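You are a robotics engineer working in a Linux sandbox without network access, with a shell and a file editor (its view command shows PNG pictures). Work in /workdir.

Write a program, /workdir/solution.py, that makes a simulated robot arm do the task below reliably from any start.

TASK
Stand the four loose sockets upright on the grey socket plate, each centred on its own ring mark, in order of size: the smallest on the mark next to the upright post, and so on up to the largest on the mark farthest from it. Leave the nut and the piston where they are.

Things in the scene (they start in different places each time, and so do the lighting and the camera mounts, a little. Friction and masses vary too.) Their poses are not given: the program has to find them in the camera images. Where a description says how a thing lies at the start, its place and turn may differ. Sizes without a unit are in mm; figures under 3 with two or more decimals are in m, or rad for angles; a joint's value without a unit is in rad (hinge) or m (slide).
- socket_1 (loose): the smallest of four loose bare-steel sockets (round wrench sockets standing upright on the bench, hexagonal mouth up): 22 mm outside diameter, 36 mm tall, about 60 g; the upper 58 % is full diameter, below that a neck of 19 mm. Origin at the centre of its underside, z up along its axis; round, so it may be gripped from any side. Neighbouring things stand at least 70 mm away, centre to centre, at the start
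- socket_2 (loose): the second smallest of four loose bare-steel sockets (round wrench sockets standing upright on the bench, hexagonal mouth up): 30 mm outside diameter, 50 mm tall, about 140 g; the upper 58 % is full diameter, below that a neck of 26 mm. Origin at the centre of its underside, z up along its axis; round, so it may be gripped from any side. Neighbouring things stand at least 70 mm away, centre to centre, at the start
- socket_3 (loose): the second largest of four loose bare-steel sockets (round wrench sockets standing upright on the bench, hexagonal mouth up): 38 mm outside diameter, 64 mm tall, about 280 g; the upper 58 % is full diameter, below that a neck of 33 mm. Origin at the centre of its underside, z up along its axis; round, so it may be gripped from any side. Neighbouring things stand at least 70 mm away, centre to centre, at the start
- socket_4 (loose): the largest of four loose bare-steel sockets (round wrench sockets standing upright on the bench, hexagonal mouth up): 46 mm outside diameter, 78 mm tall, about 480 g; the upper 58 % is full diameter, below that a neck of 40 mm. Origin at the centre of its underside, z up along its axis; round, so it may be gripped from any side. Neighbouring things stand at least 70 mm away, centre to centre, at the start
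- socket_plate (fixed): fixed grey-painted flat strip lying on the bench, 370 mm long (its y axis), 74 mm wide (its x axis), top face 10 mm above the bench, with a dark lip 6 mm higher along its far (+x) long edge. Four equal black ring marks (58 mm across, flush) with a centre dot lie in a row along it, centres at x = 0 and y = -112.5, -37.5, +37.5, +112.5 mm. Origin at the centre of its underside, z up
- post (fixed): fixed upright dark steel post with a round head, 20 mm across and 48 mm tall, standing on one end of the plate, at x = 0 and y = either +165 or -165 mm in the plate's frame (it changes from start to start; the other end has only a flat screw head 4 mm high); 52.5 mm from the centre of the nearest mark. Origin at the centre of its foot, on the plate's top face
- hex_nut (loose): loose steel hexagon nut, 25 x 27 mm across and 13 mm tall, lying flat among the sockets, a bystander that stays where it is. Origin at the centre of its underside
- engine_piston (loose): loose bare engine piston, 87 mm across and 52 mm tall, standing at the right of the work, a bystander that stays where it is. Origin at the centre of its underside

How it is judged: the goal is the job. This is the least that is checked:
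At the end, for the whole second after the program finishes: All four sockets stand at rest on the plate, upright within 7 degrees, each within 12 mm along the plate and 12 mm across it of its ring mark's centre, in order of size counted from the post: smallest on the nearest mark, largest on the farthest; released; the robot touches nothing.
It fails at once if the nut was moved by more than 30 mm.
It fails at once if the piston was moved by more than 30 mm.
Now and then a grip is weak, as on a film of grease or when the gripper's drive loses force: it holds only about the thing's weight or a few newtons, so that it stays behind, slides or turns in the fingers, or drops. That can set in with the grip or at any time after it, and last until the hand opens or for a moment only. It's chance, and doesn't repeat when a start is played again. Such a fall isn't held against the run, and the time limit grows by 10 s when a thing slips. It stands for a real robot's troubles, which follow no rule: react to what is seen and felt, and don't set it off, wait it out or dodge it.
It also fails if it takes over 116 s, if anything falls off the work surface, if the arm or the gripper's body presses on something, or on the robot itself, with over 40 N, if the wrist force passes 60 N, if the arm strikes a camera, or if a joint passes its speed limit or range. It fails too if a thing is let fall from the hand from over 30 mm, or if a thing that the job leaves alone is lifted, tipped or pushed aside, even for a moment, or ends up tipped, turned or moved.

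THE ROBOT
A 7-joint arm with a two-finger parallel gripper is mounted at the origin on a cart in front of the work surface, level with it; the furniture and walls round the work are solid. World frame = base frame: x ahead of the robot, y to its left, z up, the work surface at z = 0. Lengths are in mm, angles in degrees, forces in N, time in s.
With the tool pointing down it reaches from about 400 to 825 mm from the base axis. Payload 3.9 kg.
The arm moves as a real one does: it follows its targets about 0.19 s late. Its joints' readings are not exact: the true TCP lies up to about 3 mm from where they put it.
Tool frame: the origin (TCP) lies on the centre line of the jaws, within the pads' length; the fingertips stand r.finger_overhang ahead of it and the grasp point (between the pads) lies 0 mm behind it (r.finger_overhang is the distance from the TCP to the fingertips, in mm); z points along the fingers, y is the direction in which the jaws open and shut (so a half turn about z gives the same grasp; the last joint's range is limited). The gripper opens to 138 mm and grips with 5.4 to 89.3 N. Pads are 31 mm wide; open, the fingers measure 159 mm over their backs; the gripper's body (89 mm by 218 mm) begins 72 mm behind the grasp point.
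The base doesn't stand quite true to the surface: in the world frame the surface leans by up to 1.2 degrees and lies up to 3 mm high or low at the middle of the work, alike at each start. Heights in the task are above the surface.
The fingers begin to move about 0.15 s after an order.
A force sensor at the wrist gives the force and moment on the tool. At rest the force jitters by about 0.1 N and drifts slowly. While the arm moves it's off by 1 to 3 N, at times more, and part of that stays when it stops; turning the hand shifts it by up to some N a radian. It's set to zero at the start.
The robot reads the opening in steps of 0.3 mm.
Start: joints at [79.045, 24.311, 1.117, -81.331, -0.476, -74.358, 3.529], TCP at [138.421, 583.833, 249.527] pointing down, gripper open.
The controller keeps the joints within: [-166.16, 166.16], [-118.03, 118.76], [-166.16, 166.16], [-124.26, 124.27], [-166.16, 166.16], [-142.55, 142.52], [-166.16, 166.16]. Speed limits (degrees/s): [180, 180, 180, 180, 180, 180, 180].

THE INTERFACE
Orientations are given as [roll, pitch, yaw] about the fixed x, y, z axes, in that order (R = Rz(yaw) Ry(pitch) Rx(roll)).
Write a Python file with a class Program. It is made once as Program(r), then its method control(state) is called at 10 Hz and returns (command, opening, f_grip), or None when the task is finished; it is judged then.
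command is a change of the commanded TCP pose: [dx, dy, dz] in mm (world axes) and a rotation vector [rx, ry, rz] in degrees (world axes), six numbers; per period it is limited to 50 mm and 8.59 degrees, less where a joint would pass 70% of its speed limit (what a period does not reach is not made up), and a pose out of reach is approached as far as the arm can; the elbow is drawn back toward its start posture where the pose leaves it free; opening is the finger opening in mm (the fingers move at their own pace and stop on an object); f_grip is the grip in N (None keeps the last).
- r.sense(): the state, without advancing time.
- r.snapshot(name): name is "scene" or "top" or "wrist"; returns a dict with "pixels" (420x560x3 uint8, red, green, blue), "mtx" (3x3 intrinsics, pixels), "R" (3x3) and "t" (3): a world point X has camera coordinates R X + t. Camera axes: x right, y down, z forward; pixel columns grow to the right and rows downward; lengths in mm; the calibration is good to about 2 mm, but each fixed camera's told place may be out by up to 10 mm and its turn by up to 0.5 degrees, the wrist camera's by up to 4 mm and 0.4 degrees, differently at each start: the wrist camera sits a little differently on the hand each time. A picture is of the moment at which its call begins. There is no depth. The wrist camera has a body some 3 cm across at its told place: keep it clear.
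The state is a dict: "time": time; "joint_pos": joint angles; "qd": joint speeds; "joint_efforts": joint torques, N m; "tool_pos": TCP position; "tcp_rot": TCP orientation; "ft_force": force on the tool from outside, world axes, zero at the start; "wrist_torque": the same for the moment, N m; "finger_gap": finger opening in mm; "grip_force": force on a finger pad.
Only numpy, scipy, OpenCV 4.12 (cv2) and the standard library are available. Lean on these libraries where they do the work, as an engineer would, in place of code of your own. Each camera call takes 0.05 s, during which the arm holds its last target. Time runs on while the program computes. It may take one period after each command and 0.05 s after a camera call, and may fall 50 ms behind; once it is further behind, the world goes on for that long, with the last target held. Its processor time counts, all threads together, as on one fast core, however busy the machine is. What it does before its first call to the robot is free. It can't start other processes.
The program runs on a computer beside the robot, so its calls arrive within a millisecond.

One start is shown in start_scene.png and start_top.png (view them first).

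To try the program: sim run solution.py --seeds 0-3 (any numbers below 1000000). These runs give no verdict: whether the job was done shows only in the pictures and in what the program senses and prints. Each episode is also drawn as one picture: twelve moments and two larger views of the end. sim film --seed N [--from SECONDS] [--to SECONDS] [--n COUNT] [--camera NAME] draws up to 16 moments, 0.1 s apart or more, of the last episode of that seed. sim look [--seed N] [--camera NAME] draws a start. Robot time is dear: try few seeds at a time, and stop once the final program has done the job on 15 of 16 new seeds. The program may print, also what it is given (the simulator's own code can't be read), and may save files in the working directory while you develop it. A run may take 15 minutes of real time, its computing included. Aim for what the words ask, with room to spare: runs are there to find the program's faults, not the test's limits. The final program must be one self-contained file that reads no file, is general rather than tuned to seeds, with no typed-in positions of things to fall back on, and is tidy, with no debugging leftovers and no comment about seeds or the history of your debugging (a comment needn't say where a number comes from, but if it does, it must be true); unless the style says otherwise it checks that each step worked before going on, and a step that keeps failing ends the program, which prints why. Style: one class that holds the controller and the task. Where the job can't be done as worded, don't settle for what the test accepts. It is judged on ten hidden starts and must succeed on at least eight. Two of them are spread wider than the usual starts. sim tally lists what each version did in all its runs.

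View /workdir/start_scene.png

View /workdir/start_top.png

```bash
cd /workdir; ls -la; sim --help; sim run --help; sim look --help; sim film --help; nproc; python3 -c "import cv2,scipy;print(cv2.__version__,scipy.__version__)"
```

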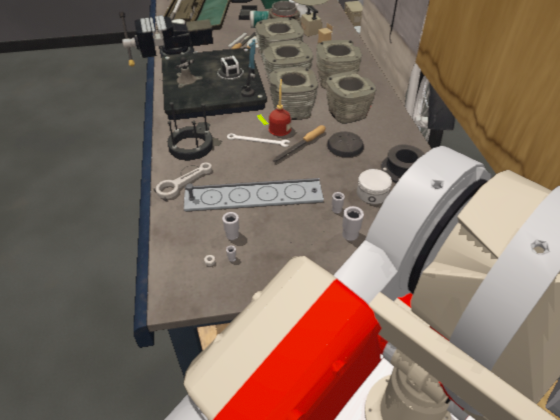

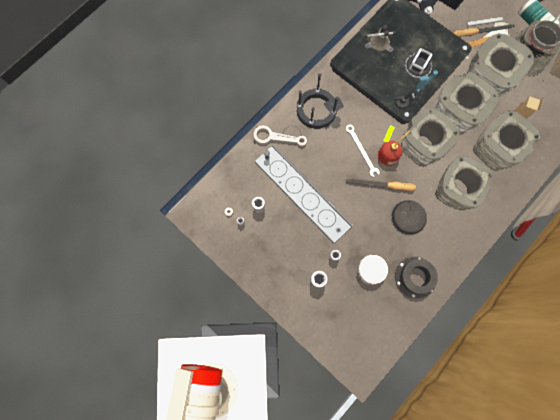

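```text
total 592
drwxr-xr-x  3 agent agent   4096 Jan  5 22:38 .
drwxr-xr-x 23 root  root    4096 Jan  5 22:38 ..
drwxr-xr-x  2 agent agent   4096 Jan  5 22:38 pics
-rw-r--r--  1 agent agent 265712 Jan  1  1970 start_scene.png
-rw-r--r--  1 agent agent 325171 Jan  1  1970 start_top.png
usage: sim [-h] {run,look,film,tally} ...

positional arguments:
  {run,look,film,tally}

options:
  -h, --help            show this help message and exit
usage: sim run [-h] [--seeds SEEDS] [--film] program

positional arguments:
  program

options:
  -h, --help     show this help message and exit
  --seeds SEEDS
  --film
usage: sim look [-h] [--seed SEED] [--camera CAMERA]

options:
  -h, --help       show this help message and exit
  --seed SEED
  --camera CAMERA
usage: sim film [-h] [--seed SEED] [--from START] [--to STOP] [--n N]
                [--camera CAMERA]

options:
  -h, --help       show this help message and exit
  --seed SEED
  --from START
  --to STOP
  --n N
  --camera CAMERA
4
4.12.0 1.16.1
```

```bash
cd /workdir; mkdir -p d; cat > probe.py <<'E'
import numpy as np, pickle, time
class Program:
    def __init__(s,r):
        s.r=r
    def control(s,st):
        np.set_printoptions(precision=3,suppress=True)
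        d={n:s.r.snapshot(n) for n in ("scene","top","wrist")}
        print(st, s.r.finger_overhang, [a for a in dir(s.r) if a[0]!='_'])
        for n,c in d.items(): print(n,c['mtx'],c['R'],-np.array(c['R']).T@c['t'])
        d['st']=st
        pickle.dump(d,open('d/start_%d.pkl'%int(d['top']['pixels'].sum()),'wb'))
        print(int(d['top']['pixels'].sum()))
        return None
E
sim run probe.py --seeds 0-1; sim look --seed 2 --camera wrist; ls d pics; sim tally
```

```text
seed 0: ran (1.45 s)
  peaks (forces smoothed over 0.04 s; joint_speed as a share of its limit): {'wrist_N': 0.16, 'joint_speed': 0.0}
  printed:
    {'time': 0.0, 'joint_pos': array([ 78.776,  24.313,   1.489, -81.347,  -0.179, -74.178,   3.366]), 'qd': array([-0.237, -0.102, -0.18 ,  0.091,  0.011,  0.185,  0.062]), 'joint_efforts': array([ -0.569, -42.423,  -1.495,  19.369,  -0.974,  -0.182,   0.049]), 'tool_pos': array([136.341, 585.512, 248.967]), 'tcp_rot': array([-179.55 ,   -0.144,   76.814]), 'ft_force': array([0., 0., 0.]), 'wrist_torque': array([-0.002, -0.001, -0.003]), 'grip_force': 0.0, 'finger_gap': 137.6} 11.0 ['PlanningError', 'finger_overhang', 'sense', 'snapshot']
    scene [[466.694   0.    270.976]
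     [  0.    466.694 212.72 ]
     [  0.      0.      1.   ]] [[-0.831 -0.556 -0.024]
     [-0.399  0.627 -0.669]
     [ 0.387 -0.547 -0.743]] [ 20.493 374.382 886.609]
    top [[434.685   0.    283.222]
     [  0.    434.685 215.964]
     [  0.      0.      1.   ]] [[-0.007 -1.    -0.005]
     [-0.977  0.008 -0.212]
     [ 0.212  0.004 -0.977]] [ 220.632 -223.093 1330.175]
    wrist [[363.382   0.    271.069]
     [  0.    363.382 211.355]
     [  0.      0.      1.   ]] [[ 0.974 -0.228 -0.006]
     [-0.219 -0.942  0.254]
     [-0.064 -0.246 -0.967]] [146.618 661.85  416.473]
    81480256
seed 1: ran (1.45 s)
  peaks (forces smoothed over 0.04 s; joint_speed as a share of its limit): {'wrist_N': 0.16, 'joint_speed': 0.0}
  printed:
    {'time': 0.0, 'joint_pos': array([ 78.777,  24.314,   1.487, -81.348,  -0.179, -74.175,   3.363]), 'qd': array([-0.215, -0.045,  0.113,  0.224,  0.03 ,  0.068,  0.106]), 'joint_efforts': array([ -0.563, -42.38 ,  -1.475,  19.421,  -0.936,  -0.165,   0.049]), 'tool_pos': array([136.343, 585.519, 248.948]), 'tcp_rot': array([-179.55 ,   -0.145,   76.816]), 'ft_force': array([0., 0., 0.]), 'wrist_torque': array([ 0.003, -0.006,  0.002]), 'grip_force': 0.0, 'finger_gap': 137.6} 11.0 ['PlanningError', 'finger_overhang', 'sense', 'snapshot']
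    scene [[466.694   0.    270.976]
     [  0.    466.694 212.72 ]
     [  0.      0.      1.   ]] [[-0.798 -0.602 -0.012]
     [-0.439  0.597 -0.672]
     [ 0.412 -0.531 -0.741]] [ 38.398 393.941 885.632]
    top [[434.685   0.    283.222]
     [  0.    434.685 215.964]
     [  0.      0.      1.   ]] [[-0.019 -1.    -0.005]
     [-0.982  0.02  -0.189]
     [ 0.189  0.002 -0.982]] [ 215.491 -232.228 1322.441]
    wrist [[363.382   0.    271.069]
     [  0.    363.382 211.355]
     [  0.      0.      1.   ]] [[ 0.974 -0.228 -0.006]
     [-0.219 -0.942  0.254]
     [-0.064 -0.246 -0.967]] [146.616 661.851 416.473]
    78075577
2 run
picture: /workdir/pics/look_1.png
d:
start_78075577.pkl
start_81480256.pkl

pics:
look_1.png
version 1, probe.py: 2 runs, on seeds 0-1; peak wrist force 0 N, highest fall 0 mm, largest shift of a thing to be left alone 0 mm
The program as it stands hasn't run.
```

```bash
cd /workdir; cat > v.py <<'E'
import pickle,glob,cv2,numpy as np
def ortho(c,x0,x1,y0,y1,res,z=0):
    X,Y=np.meshgrid(np.arange(x0,x1,res),np.arange(y1,y0,-res))
    P=np.stack([X,Y,X*0+z],-1)@np.array(c['R']).T+c['t']
    p=P@np.array(c['mtx']).T
    return cv2.remap(c['pixels'],(p[...,0]/p[...,2]).astype('f4'),(p[...,1]/p[...,2]).astype('f4'),cv2.INTER_CUBIC)
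if __name__=='__main__':
  o=[]
  for f in glob.glob('d/start*'):
    d=pickle.load(open(f,'rb'))
    o.append(ortho(d['top'],0,900,-850,200,1))
  cv2.imwrite('o.png',np.hstack(o)[...,::-1])
E
python3 v.py
```

View /workdir/o.png

View /workdir/pics/look_1.png

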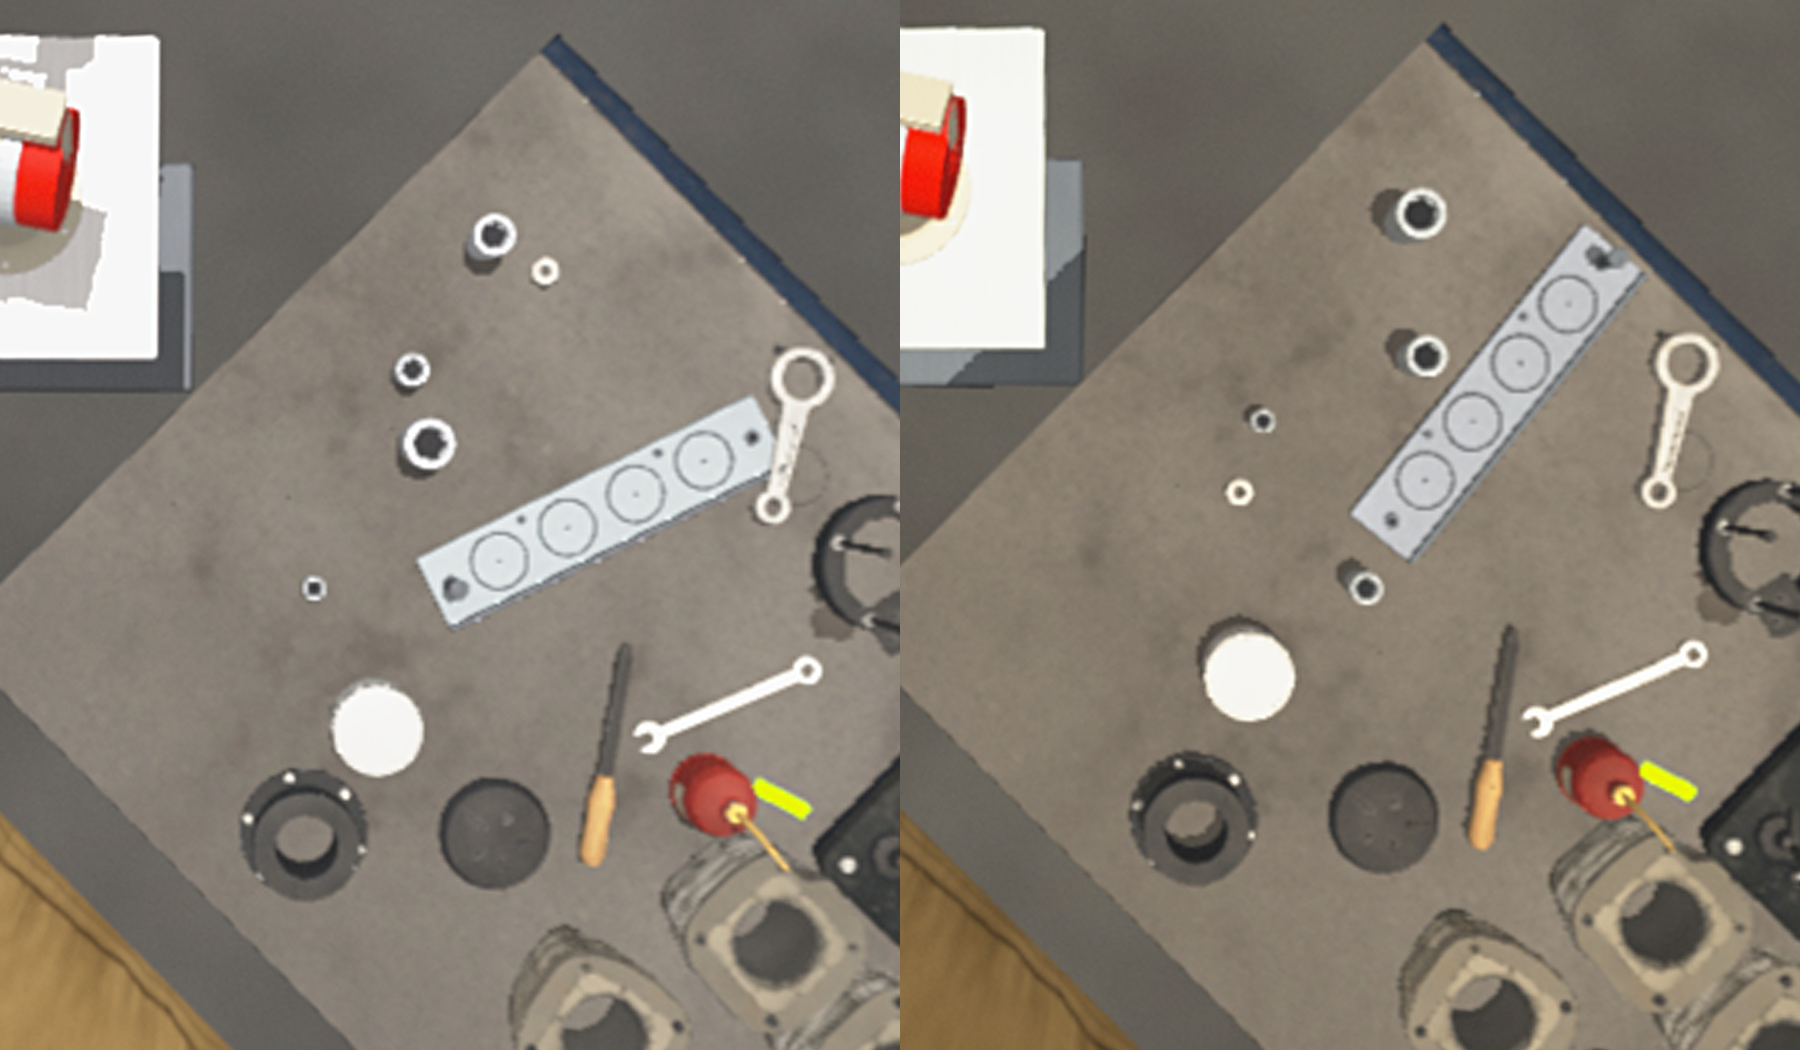

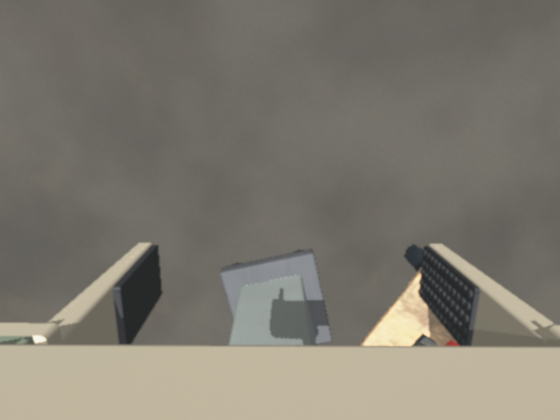

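```bash
cd /workdir; for s in $(seq 2 13); do p=$(sim look --seed $s --camera top | sed 's/picture: //'); cp $p d/top_$s.png; done; python3 -c "
import cv2,numpy as np
I=[cv2.imread('d/top_%d.png'%s) for s in range(2,14)];print(I[0].shape)
I=[cv2.resize(i[100:380,160:460],None,fx=1.6,fy=1.6,interpolation=cv2.INTER_CUBIC) for i in I]
cv2.imwrite('o.png',np.vstack([np.hstack(I[k:k+4]) for k in (0,4,8)]))"
```

View /workdir/o.png

```text
(420, 560, 3)
```

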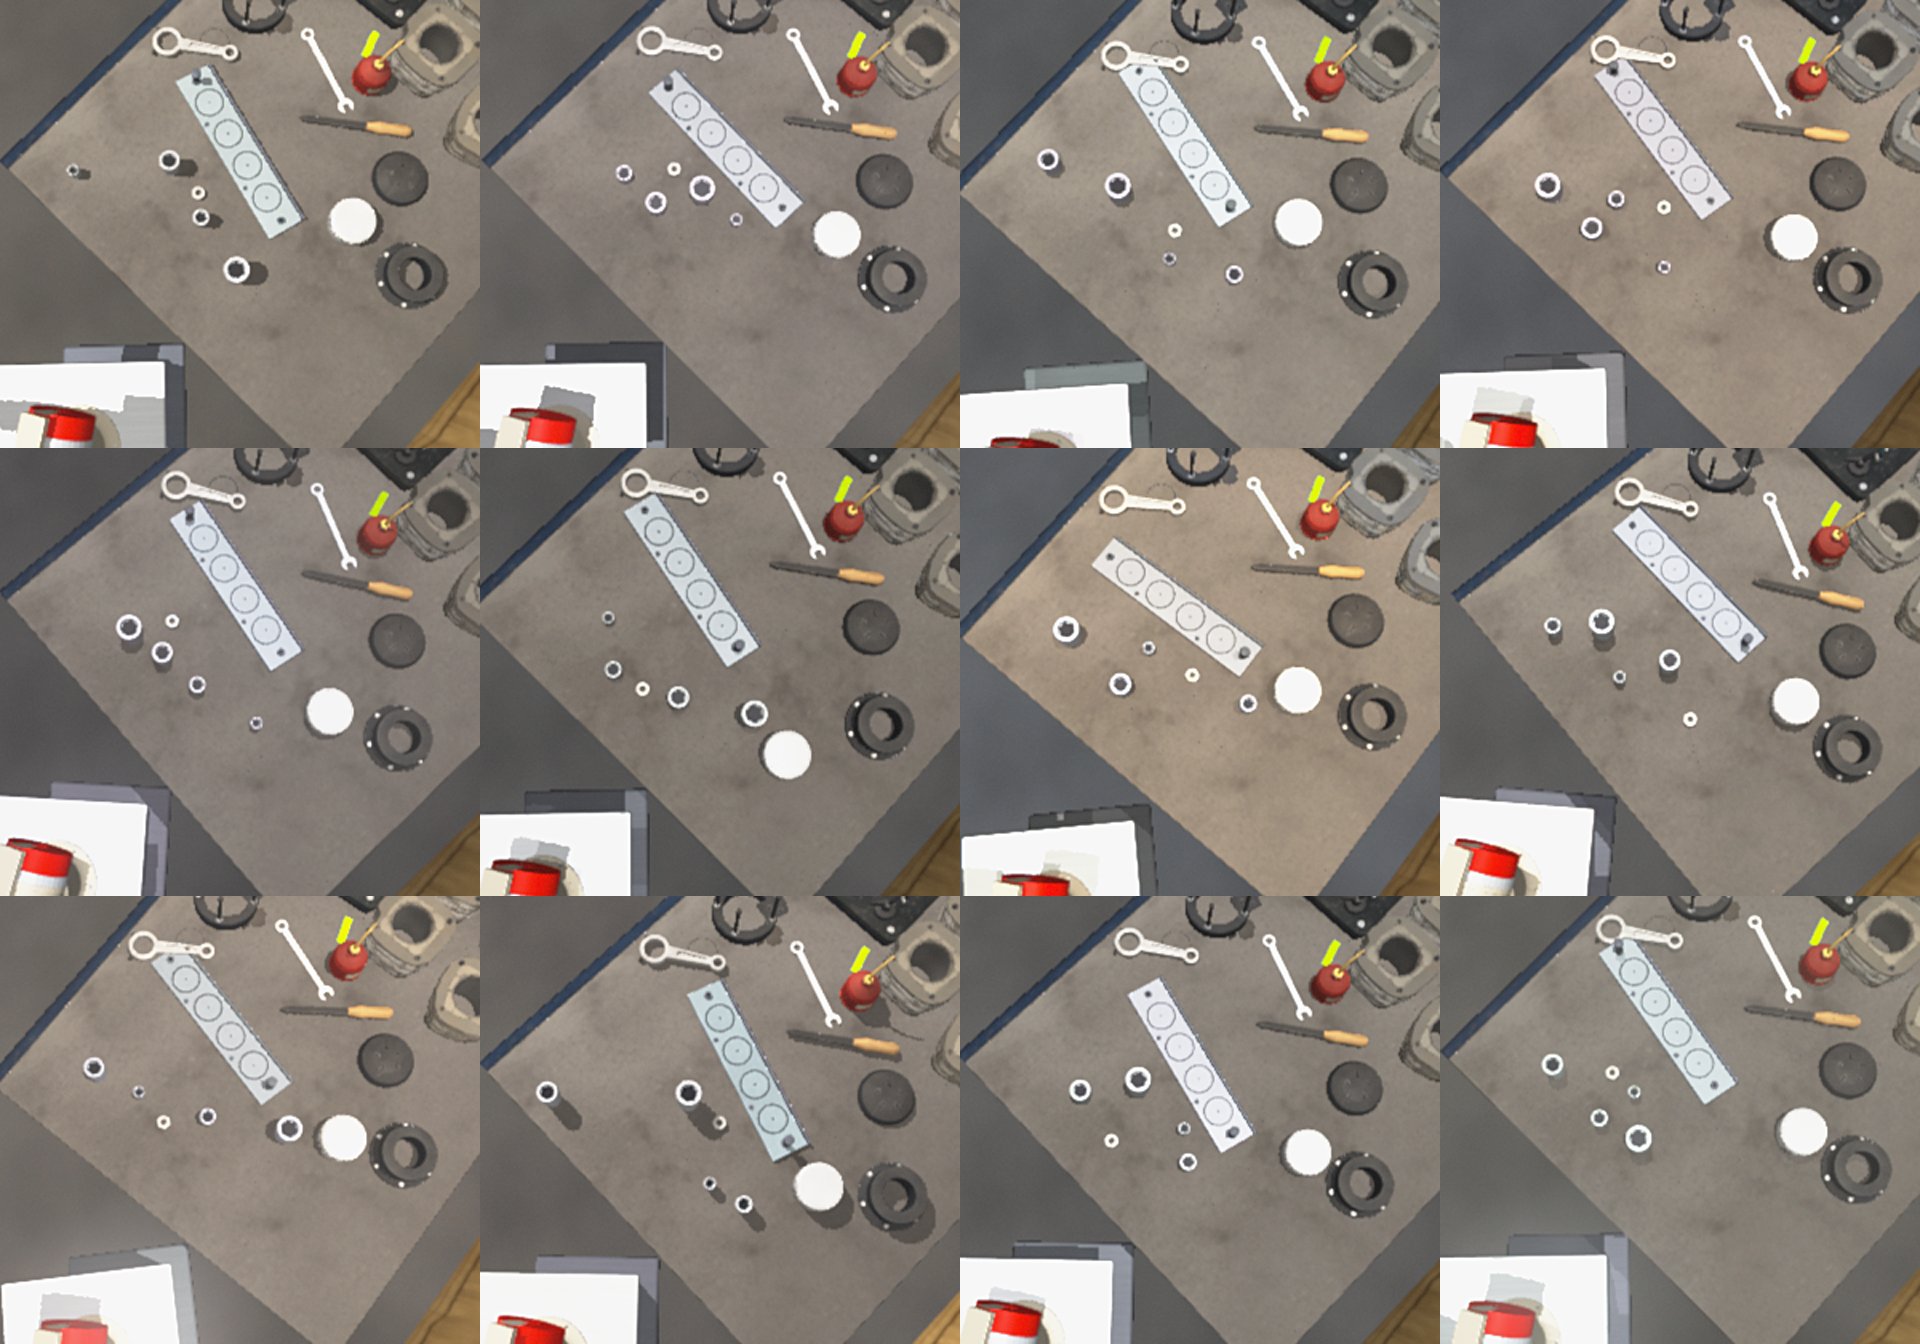

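```bash
cd /workdir; cat > probe.py <<'E'
import numpy as np, pickle
from scipy.spatial.transform import Rotation as Rot
def down(y): return Rot.from_euler('xyz',[180,0,y],degrees=True)
class Program:
    def __init__(s,r):
        s.r=r; s.g=s.run(); s.log=[]; s.pics=[]
    def control(s,st):
        s.st=st
        c=next(s.g,None)
        s.log.append((st,s.p.copy()))
        if c is None: pickle.dump((s.log,s.pics),open('d/probe.pkl','wb'))
        return c
    def step(s,p,R):
        c=np.r_[p-s.p,(R*s.R.inv()).as_rotvec(degrees=True)]; s.p,s.R=p,R
        return c,s.o,40
    def move(s,p,yaw,T):
        p0,R0=s.p,s.R; w=(down(yaw)*R0.inv()).as_rotvec(); n=int(T*10)
        for i in range(1,n+1):
            u=.5-.5*np.cos(np.pi*i/n)
            yield s.step(p0+(np.array(p)-p0)*u,Rot.from_rotvec(w*u)*R0)
        for i in range(6): yield s.step(s.p,s.R)
        print(s.st['time'],s.p,s.st['tool_pos'],s.st['tcp_rot'],s.st['joint_pos'],s.st['ft_force'])
        s.pics.append((s.r.sense(),s.r.snapshot('wrist'),s.r.snapshot('top'),s.r.snapshot('scene')))
    def run(s):
        np.set_printoptions(precision=1,suppress=True,linewidth=200)
        s.o=138; s.p=s.st['tool_pos'].copy(); s.R=Rot.from_euler('xyz',s.st['tcp_rot'],degrees=True)
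        p0,R0=s.p,s.R
        for i in range(1,26):
            Z=Rot.from_euler('z',-110*(.5-.5*np.cos(np.pi*i/25)),degrees=True)
            yield s.step(Z.apply(p0),Z*R0)
        yield from s.move([430,-260,250],-35,1)
        yield from s.move([600,-310,160],-64,1.5)
        yield from s.move([600,-310,160],26,1.5)
        yield from s.move([700,-260,60],-64,1.5)
        yield from s.move([500,-360,110],-64,1.5)
        yield from s.move([420,-240,130],-30,1.5)
        yield from s.move([420,-240,130],60,1.5)
        s.o=60
        yield from s.move([310,-385,110],-50,2)
        s.o=0
        yield from s.move([480,-45,120],0,2)
E
sim run probe.py --seeds 0; python3 -c "
import pickle,cv2,numpy as np
L,P=pickle.load(open('d/probe.pkl','rb'))
I=[p[1]['pixels'] for p in P]+[P[1][2]['pixels'],P[5][2]['pixels'],P[5][3]['pixels']]
cv2.imwrite('o.png',np.vstack([np.hstack(I[k:k+3]) for k in (0,3,6,9)])[...,::-1])"
```

View /workdir/o.png

```text
seed 0: ran (24.55 s)
  peaks (forces smoothed over 0.04 s; joint_speed as a share of its limit): {'wrist_N': 3.13, 'joint_speed': 0.49}
  printed:
    4.1 [ 430. -260.  250.] [366.3 -94.2 250.5] [179.7  -0.1 -35.1] [   9.9    2.8  -19.4 -109.6    0.6  -67.8   25.5] [ 0.5 -1.8 -0.1]
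    6.35 [ 600. -310.  160.] [ 535.8 -144.   159.3] [179.5   0.2 -64.2] [ -3.1  26.2 -11.9 -93.6   5.8 -61.3  47.5] [ 0.4 -2.2 -0. ]
    8.6 [ 600. -310.  160.] [ 534.4 -144.   161.3] [179.5   0.1  23.9] [-15.8  22.5   6.  -97.6  -3.2 -59.9 -32.5] [ 1.1 -0.8 -0.1]
    10.85 [ 700. -260.   60.] [634.8 -94.   59.4] [179.5   0.2 -64.2] [  0.1  40.3  -8.9 -85.    6.8 -55.8  53.6] [ 0.1 -2.5  0. ]
    13.1 [ 500. -360.  110.] [ 436.  -193.1  110.6] [179.6  -0.  -63.9] [ -12.3   21.3   -9.5 -109.3    4.1  -50.    40.1] [ 0.6 -2.2 -0.2]
    15.35 [ 420. -240.  130.] [354.8 -74.1 130.5] [179.5   0.1 -30.1] [   1.5    8.1   -8.5 -123.7    1.1  -48.6   22.5] [ 0.9 -2.2 -0. ]
    17.6 [ 420. -240.  130.] [354.6 -74.  130.6] [179.6   0.1  57.9] [   2.5    7.8   -9.6 -124.     1.3  -48.   -65.8] [ 0.3 -0.5 -0.6]
    20.35 [ 310. -385.  110.] [ 244.4 -219.1  110.5] [179.6   0.1 -52.2] [   9.6   20.   -53.  -123.2   21.4  -46.7   -4.5] [ 0.5 -2.  -0.1]
    23.1 [480. -45. 120.] [416.9 121.7 121.4] [179.6  -0.   -2.1] [  51.4   25.1  -39.4 -109.9   19.5  -51.9    4.5] [ 0.7 -1.2  0.1]
seed 0 drawn, picture: /workdir/pics/film_3_0.png
1 run
```

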